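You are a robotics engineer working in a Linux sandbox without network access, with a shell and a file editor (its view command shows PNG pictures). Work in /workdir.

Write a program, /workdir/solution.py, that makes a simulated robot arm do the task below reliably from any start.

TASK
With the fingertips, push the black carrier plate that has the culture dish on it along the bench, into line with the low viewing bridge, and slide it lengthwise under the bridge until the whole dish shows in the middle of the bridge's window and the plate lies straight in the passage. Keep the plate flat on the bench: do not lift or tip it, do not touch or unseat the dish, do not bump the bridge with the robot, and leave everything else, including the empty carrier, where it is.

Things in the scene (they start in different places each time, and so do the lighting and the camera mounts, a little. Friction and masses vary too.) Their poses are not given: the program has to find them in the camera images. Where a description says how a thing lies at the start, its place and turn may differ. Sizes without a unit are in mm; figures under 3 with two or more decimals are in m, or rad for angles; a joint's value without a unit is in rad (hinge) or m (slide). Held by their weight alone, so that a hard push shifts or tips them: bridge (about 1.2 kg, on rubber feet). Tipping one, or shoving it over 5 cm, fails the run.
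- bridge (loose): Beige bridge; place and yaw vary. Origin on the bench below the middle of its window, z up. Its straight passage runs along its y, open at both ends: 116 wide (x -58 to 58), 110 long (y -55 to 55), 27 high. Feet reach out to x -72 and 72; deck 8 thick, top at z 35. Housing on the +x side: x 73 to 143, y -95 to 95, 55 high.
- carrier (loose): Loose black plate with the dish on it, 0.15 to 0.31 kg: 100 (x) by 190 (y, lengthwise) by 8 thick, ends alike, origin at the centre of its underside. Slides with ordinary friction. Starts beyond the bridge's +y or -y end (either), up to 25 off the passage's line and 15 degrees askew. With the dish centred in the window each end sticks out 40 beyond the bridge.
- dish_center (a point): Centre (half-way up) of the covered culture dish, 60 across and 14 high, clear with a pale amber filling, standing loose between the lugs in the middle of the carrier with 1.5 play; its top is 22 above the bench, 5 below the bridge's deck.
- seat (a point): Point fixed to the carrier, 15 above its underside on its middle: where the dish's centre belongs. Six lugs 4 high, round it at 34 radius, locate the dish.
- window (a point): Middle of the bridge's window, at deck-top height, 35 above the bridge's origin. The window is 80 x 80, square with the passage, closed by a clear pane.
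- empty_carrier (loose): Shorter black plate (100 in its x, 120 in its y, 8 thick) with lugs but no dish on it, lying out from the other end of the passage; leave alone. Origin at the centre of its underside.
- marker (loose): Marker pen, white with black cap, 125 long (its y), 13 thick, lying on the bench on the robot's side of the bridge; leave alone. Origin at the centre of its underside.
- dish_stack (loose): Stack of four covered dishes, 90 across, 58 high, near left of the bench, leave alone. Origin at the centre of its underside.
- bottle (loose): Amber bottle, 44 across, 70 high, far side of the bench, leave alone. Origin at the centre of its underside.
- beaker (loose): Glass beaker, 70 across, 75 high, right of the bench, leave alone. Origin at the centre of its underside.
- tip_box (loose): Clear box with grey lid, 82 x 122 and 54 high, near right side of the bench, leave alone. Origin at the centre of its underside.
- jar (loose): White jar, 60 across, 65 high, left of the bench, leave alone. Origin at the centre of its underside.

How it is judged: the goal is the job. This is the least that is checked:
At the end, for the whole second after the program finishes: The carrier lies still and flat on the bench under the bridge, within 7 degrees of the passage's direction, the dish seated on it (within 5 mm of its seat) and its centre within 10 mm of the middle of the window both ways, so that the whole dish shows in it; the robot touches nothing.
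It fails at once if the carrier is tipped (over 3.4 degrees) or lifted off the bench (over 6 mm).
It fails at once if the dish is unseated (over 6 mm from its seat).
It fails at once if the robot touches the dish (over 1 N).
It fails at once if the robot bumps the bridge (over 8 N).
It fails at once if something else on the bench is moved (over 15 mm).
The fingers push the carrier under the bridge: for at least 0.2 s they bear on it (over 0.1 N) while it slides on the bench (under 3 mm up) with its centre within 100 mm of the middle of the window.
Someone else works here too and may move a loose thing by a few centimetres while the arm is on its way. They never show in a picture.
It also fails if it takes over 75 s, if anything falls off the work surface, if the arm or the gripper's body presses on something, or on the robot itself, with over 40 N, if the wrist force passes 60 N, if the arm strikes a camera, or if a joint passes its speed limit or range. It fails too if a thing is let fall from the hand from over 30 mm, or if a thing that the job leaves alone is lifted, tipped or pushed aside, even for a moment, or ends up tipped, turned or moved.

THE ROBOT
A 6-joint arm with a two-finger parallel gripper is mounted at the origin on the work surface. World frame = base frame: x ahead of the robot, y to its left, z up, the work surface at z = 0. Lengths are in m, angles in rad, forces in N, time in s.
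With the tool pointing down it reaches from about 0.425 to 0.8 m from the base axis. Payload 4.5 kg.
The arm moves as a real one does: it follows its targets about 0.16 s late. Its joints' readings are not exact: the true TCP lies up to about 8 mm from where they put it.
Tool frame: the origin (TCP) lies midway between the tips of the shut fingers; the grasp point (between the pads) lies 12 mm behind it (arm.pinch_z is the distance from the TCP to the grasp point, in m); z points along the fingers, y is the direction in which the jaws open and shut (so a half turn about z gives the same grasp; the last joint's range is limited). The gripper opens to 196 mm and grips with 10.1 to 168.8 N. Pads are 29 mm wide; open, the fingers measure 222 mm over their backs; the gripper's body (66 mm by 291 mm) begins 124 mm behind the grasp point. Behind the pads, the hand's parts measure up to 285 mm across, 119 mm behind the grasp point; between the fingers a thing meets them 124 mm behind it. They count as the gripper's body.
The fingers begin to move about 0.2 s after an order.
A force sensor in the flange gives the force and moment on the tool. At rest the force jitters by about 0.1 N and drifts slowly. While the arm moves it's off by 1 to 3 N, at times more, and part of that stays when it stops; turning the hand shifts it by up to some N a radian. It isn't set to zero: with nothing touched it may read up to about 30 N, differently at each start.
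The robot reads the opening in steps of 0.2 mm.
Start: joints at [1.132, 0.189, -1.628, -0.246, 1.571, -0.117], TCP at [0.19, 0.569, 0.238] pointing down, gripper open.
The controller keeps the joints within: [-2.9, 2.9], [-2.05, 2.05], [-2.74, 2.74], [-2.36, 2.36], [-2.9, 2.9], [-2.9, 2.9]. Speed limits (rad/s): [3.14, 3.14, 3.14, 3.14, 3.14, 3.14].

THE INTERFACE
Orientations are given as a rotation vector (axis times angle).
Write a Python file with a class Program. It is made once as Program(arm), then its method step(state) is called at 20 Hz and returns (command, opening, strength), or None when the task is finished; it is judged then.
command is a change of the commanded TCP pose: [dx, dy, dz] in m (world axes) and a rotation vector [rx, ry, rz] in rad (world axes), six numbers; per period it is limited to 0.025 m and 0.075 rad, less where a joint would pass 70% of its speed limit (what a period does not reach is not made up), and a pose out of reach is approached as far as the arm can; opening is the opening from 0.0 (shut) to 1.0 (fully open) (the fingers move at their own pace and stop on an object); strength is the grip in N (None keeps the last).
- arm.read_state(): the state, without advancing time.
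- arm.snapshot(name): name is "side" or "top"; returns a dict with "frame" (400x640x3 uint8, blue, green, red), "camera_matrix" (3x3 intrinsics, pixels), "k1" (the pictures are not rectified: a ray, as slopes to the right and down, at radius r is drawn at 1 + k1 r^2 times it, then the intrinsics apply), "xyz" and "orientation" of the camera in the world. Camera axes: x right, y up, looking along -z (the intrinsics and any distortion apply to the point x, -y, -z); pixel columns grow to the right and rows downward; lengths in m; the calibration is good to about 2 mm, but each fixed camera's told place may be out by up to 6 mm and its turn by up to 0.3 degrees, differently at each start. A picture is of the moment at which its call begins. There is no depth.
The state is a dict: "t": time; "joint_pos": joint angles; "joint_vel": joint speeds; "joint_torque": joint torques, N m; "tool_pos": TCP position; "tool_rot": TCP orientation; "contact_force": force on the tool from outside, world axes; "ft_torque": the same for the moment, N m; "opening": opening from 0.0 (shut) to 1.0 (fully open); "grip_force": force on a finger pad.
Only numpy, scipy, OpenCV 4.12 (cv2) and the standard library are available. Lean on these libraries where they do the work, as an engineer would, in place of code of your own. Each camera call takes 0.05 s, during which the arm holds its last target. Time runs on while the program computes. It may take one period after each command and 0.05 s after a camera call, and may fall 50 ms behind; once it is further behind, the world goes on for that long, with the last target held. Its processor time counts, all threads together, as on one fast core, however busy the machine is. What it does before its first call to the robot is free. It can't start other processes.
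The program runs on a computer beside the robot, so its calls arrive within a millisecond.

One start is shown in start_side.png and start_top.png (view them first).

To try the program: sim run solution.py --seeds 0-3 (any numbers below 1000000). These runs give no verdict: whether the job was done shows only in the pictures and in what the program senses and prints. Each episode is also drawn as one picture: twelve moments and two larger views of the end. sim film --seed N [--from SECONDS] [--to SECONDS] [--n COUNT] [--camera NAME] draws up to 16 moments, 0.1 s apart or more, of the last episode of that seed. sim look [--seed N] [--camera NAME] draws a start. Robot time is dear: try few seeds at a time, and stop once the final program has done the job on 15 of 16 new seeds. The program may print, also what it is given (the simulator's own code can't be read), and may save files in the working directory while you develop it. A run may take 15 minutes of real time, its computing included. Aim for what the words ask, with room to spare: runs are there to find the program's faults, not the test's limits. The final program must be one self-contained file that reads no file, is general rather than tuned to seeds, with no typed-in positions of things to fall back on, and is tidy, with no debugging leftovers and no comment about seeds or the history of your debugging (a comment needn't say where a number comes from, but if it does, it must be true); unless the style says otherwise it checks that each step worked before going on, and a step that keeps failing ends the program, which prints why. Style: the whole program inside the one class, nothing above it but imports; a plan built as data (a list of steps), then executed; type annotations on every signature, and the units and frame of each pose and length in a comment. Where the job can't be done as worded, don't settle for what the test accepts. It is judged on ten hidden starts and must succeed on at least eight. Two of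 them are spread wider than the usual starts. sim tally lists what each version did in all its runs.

View /workdir/start_side.png

View /workdir/start_top.png

```bash
cd /workdir; ls -la; sim --help; sim run --help; sim look --help; nproc; python3 -V
```

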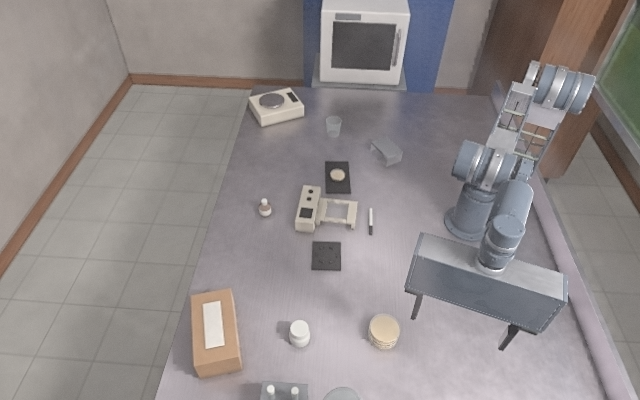

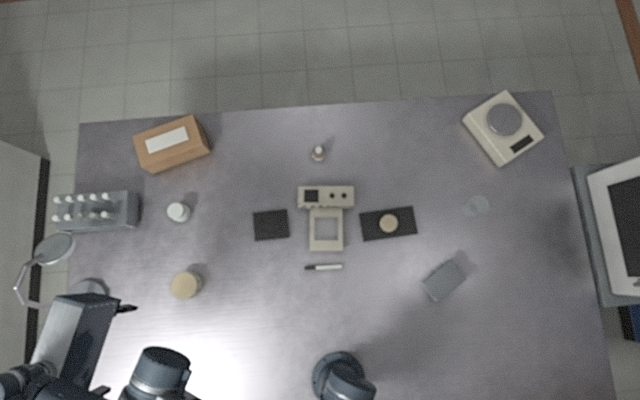

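```text
total 668
drwxr-xr-x  3 agent agent   4096 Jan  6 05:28 .
drwxr-xr-x 23 root  root    4096 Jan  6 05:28 ..
drwxr-xr-x  2 agent agent   4096 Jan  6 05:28 pics
-rw-r--r--  1 agent agent 318780 Jan  1  1970 start_side.png
-rw-r--r--  1 agent agent 351711 Jan  1  1970 start_top.png
usage: sim [-h] {run,look,film,tally} ...

positional arguments:
  {run,look,film,tally}

options:
  -h, --help            show this help message and exit
usage: sim run [-h] [--seeds SEEDS] [--film] program

positional arguments:
  program

options:
  -h, --help     show this help message and exit
  --seeds SEEDS
  --film
usage: sim look [-h] [--seed SEED] [--camera CAMERA]

options:
  -h, --help       show this help message and exit
  --seed SEED
  --camera CAMERA
4
Python 3.13.15
```

```bash
cd /workdir; mkdir -p data; cat > probe.py <<'E'
import numpy as np, pickle, time, os
class Program:
    def __init__(s, arm):
        s.arm=arm
        print([a for a in dir(arm) if not a.startswith('_')])
        d={'state':arm.read_state(),'top':[arm.snapshot('top') for _ in range(4)],'side':[arm.snapshot('side') for _ in range(4)]}
        n=len(os.listdir('data'))
        pickle.dump(d,open(f'data/p{n}.pkl','wb'))
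        print(d['state'])
        for c in('top','side'): print({k:v for k,v in d[c][0].items() if k!='frame'})
    def step(s,st): return None
E
sim run probe.py --seeds 0-0; ls data pics; sim look --seed 1 --camera top; sim tally
```

```bash
cd /workdir; python3 -c "
import cv2,numpy as np
a=cv2.imread('start_top.png')[160:290,230:440];b=cv2.imread('start_side.png')[145:285,240:450]
cv2.imwrite('v.png',np.vstack([cv2.resize(x,None,fx=5,fy=5,interpolation=cv2.INTER_CUBIC) for x in(a,b)]))"
```

View /workdir/v.png

```text
seed 0: ran (1.7 s)
  peaks (forces smoothed over 0.04 s; joint_speed as a share of its limit): {'wrist_N': 0.03, 'joint_speed': 0.0}
  printed:
    ['IKError', 'pinch_z', 'read_state', 'snapshot']
    {'t': 0.0, 'joint_pos': array([ 1.13199767,  0.18927792, -1.62802223, -0.24561761,  1.57079706,
           -0.11700635]), 'joint_vel': array([ 7.47036637e-04, -4.71306757e-04, -1.05658364e-03, -1.42265319e-04,
           -1.29159714e-03,  4.29088867e-06]), 'joint_torque': array([ 1.14740601e-02, -3.70578882e+01,  3.14877058e+01, -8.24954992e+00,
            1.77188391e-02,  6.30593718e-03]), 'tool_pos': array([0.18968145, 0.56907262, 0.23810658]), 'tool_rot': array([ 2.54828177e+00,  1.83661674e+00, -1.21700233e-03]), 'contact_force': array([  3.66946306,   6.36624631, -10.6196723 ]), 'ft_torque': array([ 0.15560497, -0.21090884, -0.07204991]), 'grip_force': 0.0, 'opening': 1.0002137404580151}
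    {'camera_matrix': array([[349.52083975,   0.        , 321.87714548],
           [  0.        , 349.52083975, 198.02191035],
           [  0.        ,   0.        ,   1.        ]]), 'k1': -0.032446006534885594, 'xyz': array([0.34788452, 0.0185445 , 1.17226584]), 'orientation': array([ 0.15948197, -0.16017465, -1.59118494])}
    {'camera_matrix': array([[430.65985299,   0.        , 313.65620268],
           [  0.        , 430.65985299, 201.9807037 ],
           [  0.        ,   0.        ,   1.        ]]), 'k1': -0.021264209458863443, 'xyz': array([0.52236801, 1.07834577, 1.16383591]), 'orientation': array([ 0.01723104, -1.1432264 , -2.85291499])}
1 run
data:
p0.pkl

pics:
picture: /workdir/pics/look_1.png
version 1, probe.py: 1 runs, on seeds 0; peak wrist force 0 N, highest fall 0 mm, largest shift of a thing to be left alone 0 mm
The program as it stands hasn't run.
```

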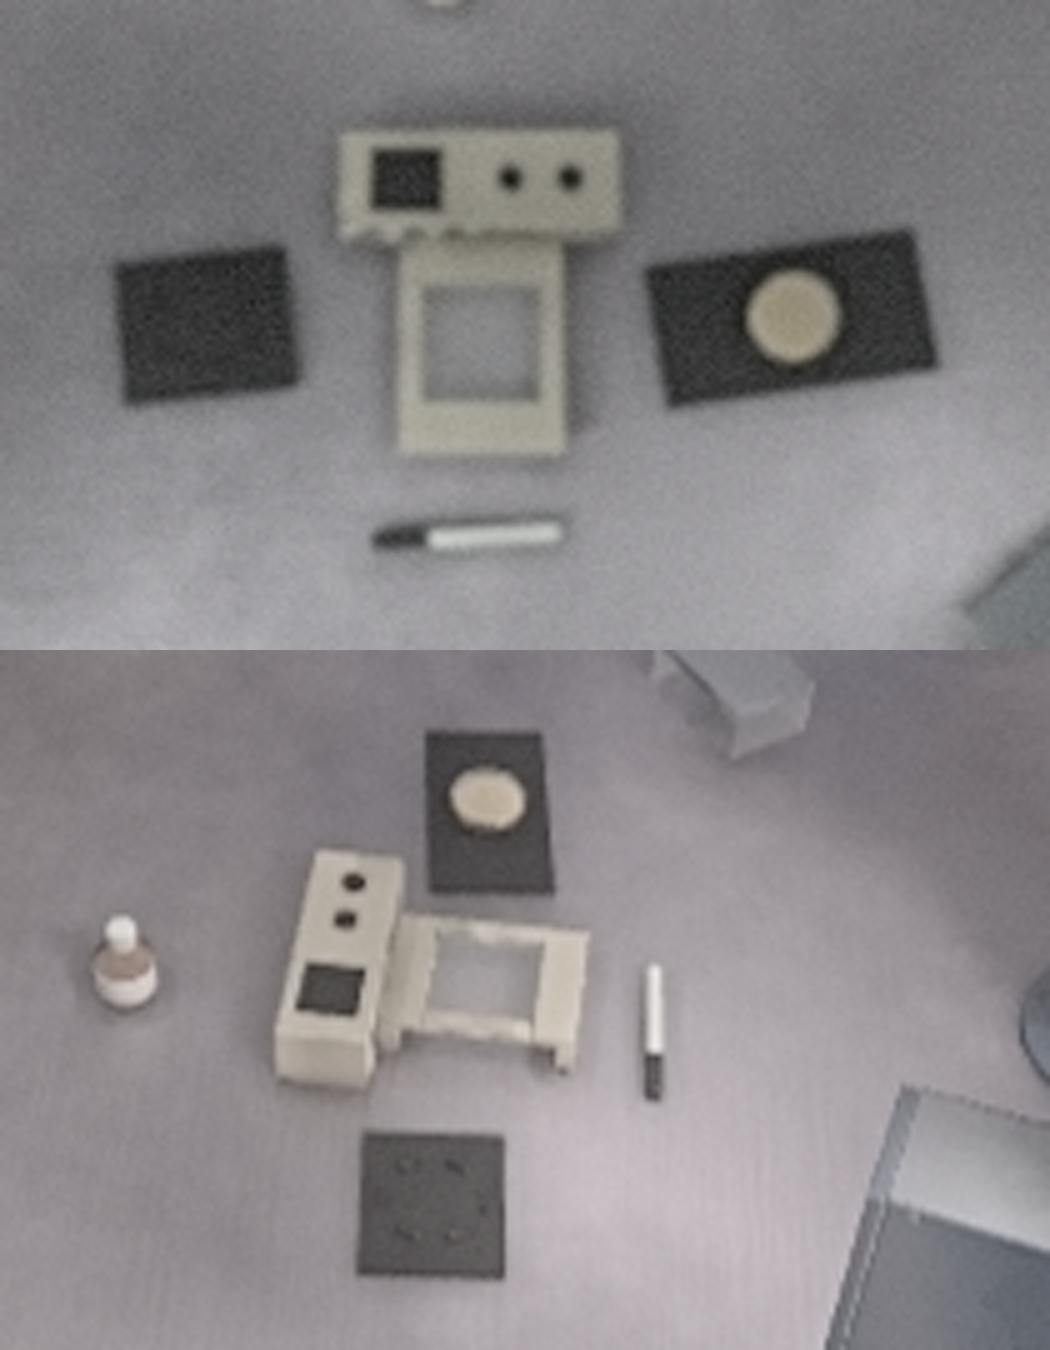

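```bash
cd /workdir; for s in 1 2 3 4 5 6 7 8 9 10 11 12; do for c in top side; do sim look --seed $s --camera $c >/dev/null; cp pics/look_$s.png data/look_${c}_$s.png; done; done; python3 -c "
import cv2,numpy as np
for c in('top','side'):
  I=[cv2.imread(f'data/look_{c}_{s}.png') for s in range(1,13)];print(I[0].shape)
  cv2.imwrite(f'v{c}.png',np.vstack([np.hstack(I[i:i+3]) for i in range(0,12,3)]))"
```

View /workdir/vtop.png

View /workdir/vside.png

```text
(400, 640, 3)
(400, 640, 3)
```

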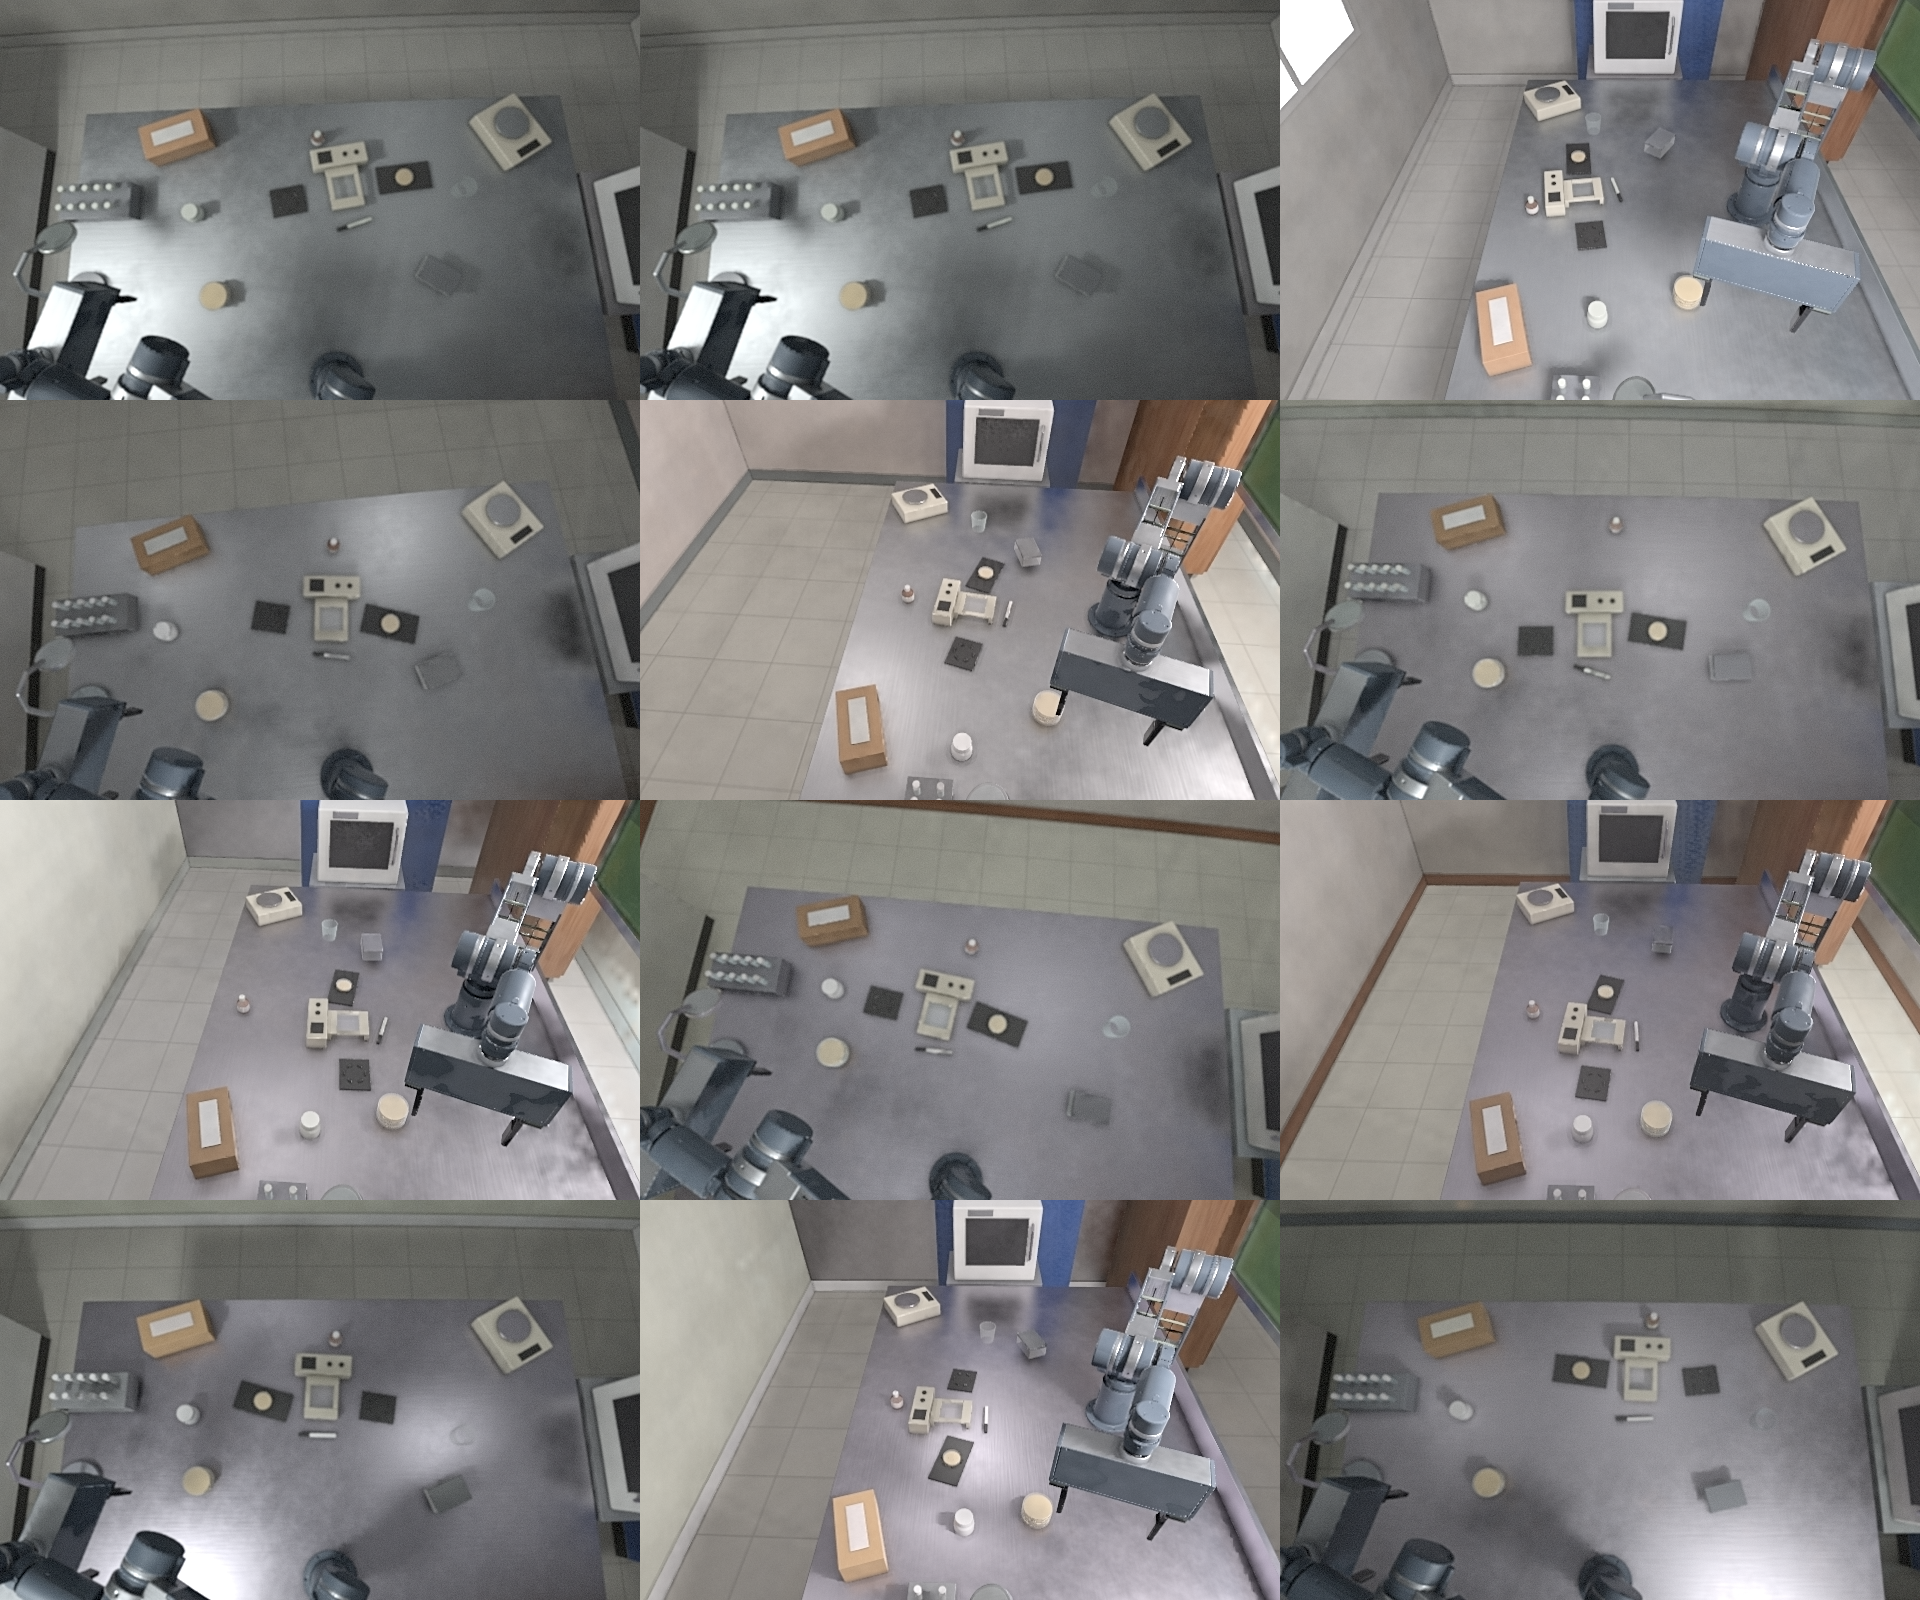

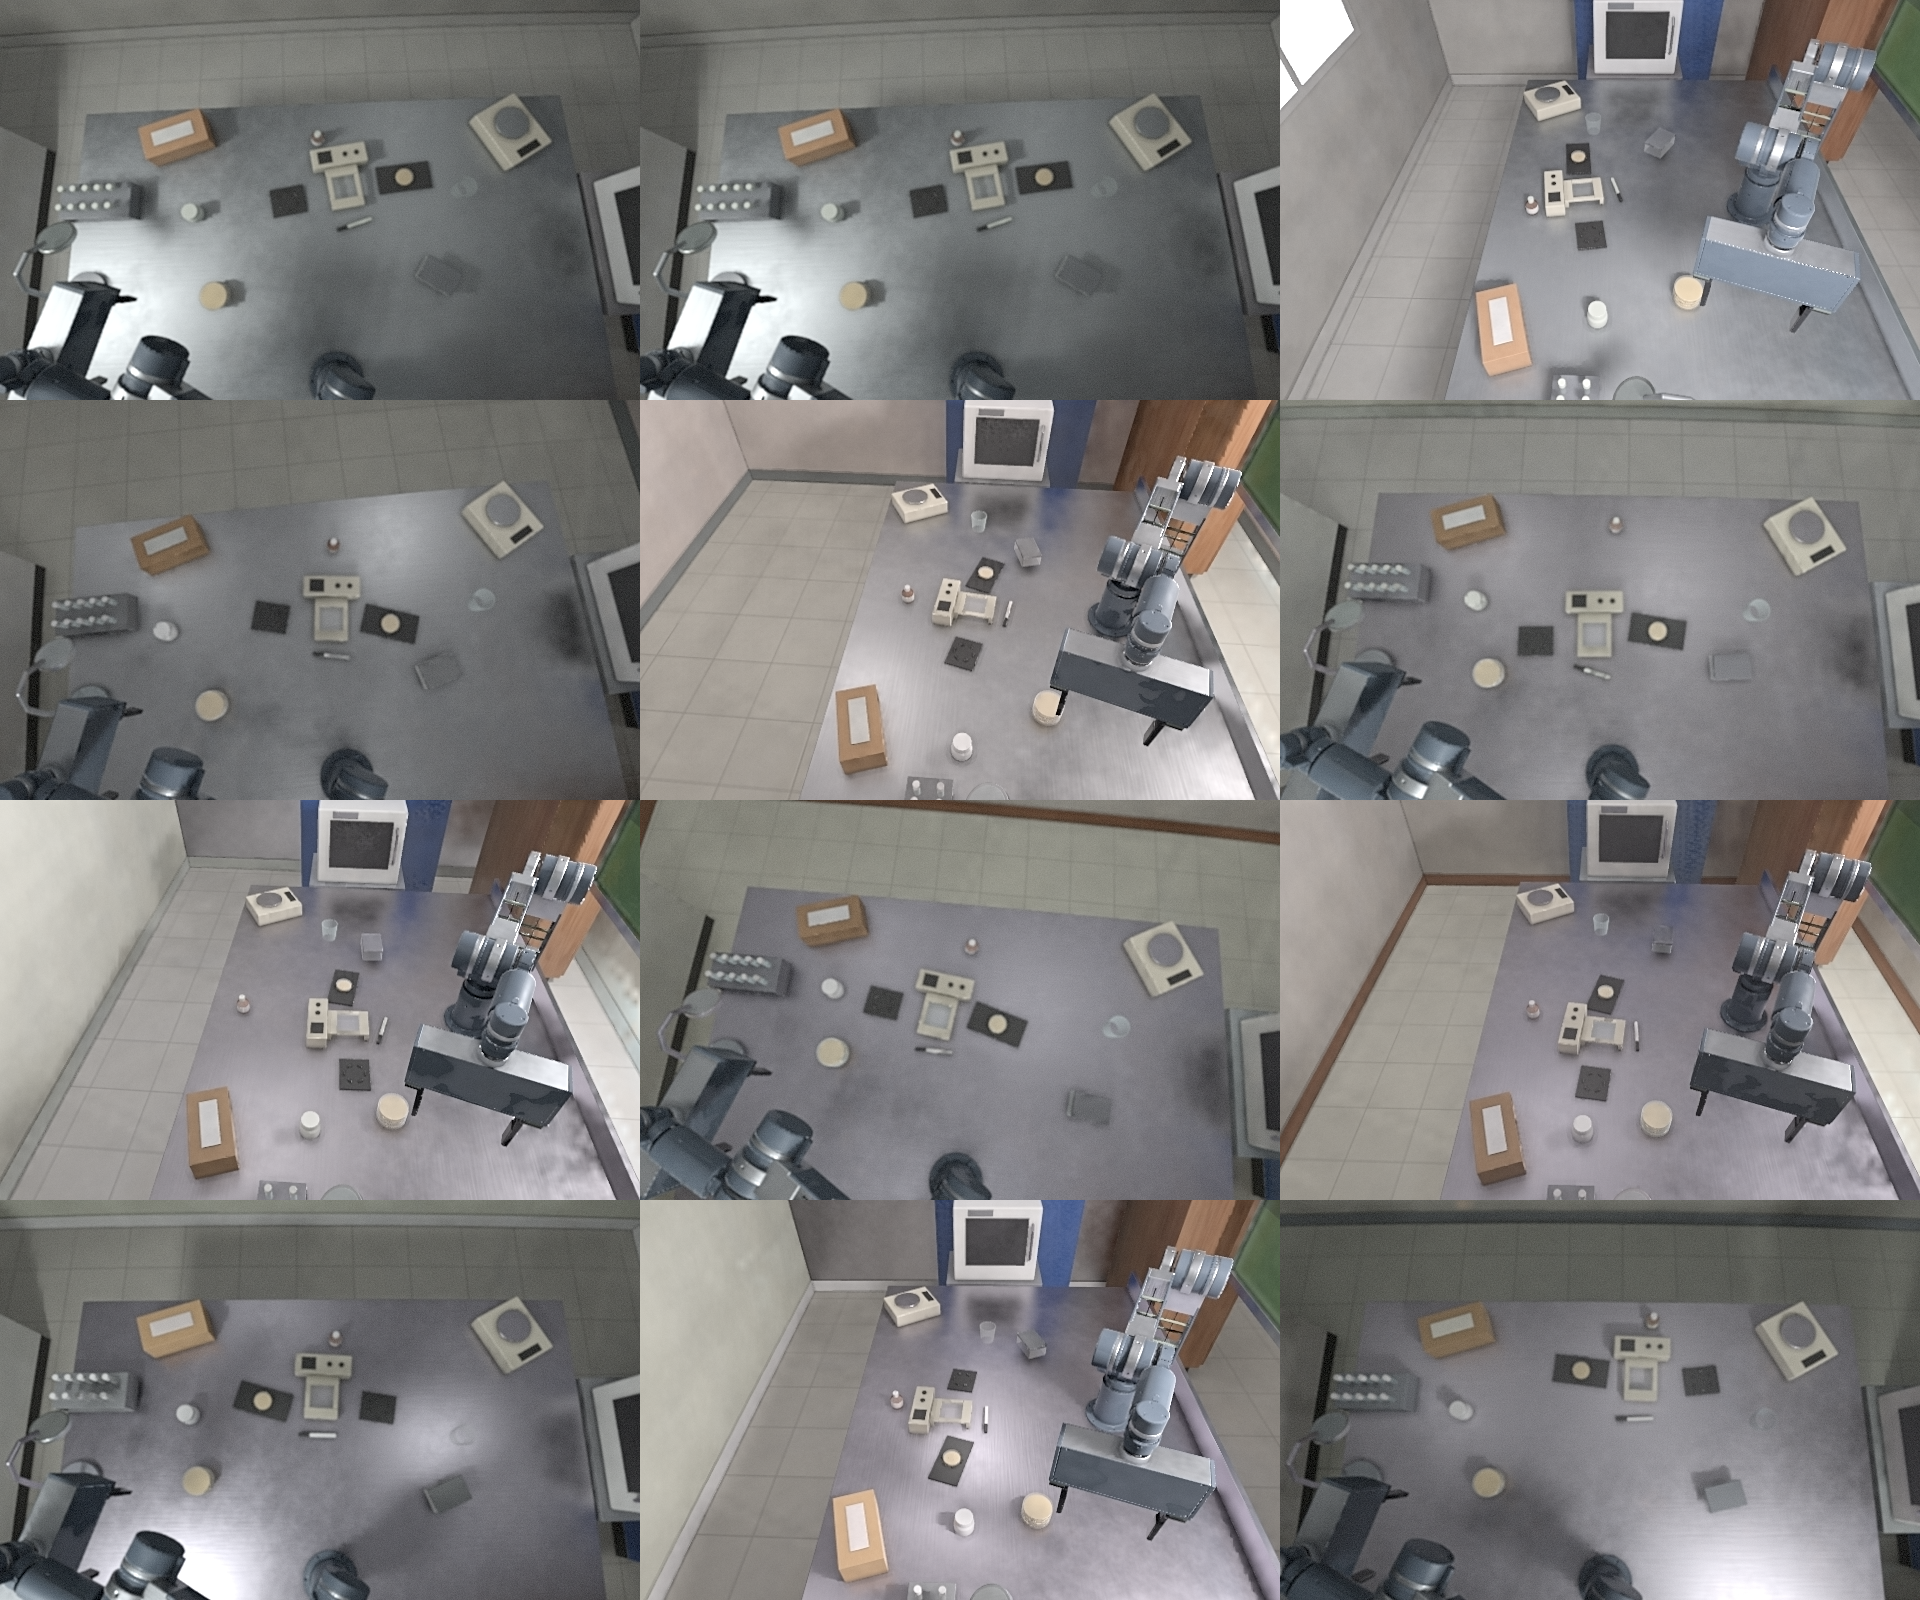

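```bash
cd /workdir; rm data/look_*; ls pics; python3 -c "
import cv2,numpy as np
I=[cv2.imread(f'pics/look_{s}.png') for s in range(14,26)]
cv2.imwrite(f'v.png',np.vstack([np.hstack(I[i:i+2]) for i in range(0,12,2)]))"
```

View /workdir/v.png

```text
look_1.png
look_10.png
look_11.png
look_12.png
look_13.png
look_14.png
look_15.png
look_16.png
look_17.png
look_18.png
look_19.png
look_2.png
look_20.png
look_21.png
look_22.png
look_23.png
look_24.png
look_25.png
look_3.png
look_4.png
look_5.png
look_6.png
look_7.png
look_8.png
look_9.png
```

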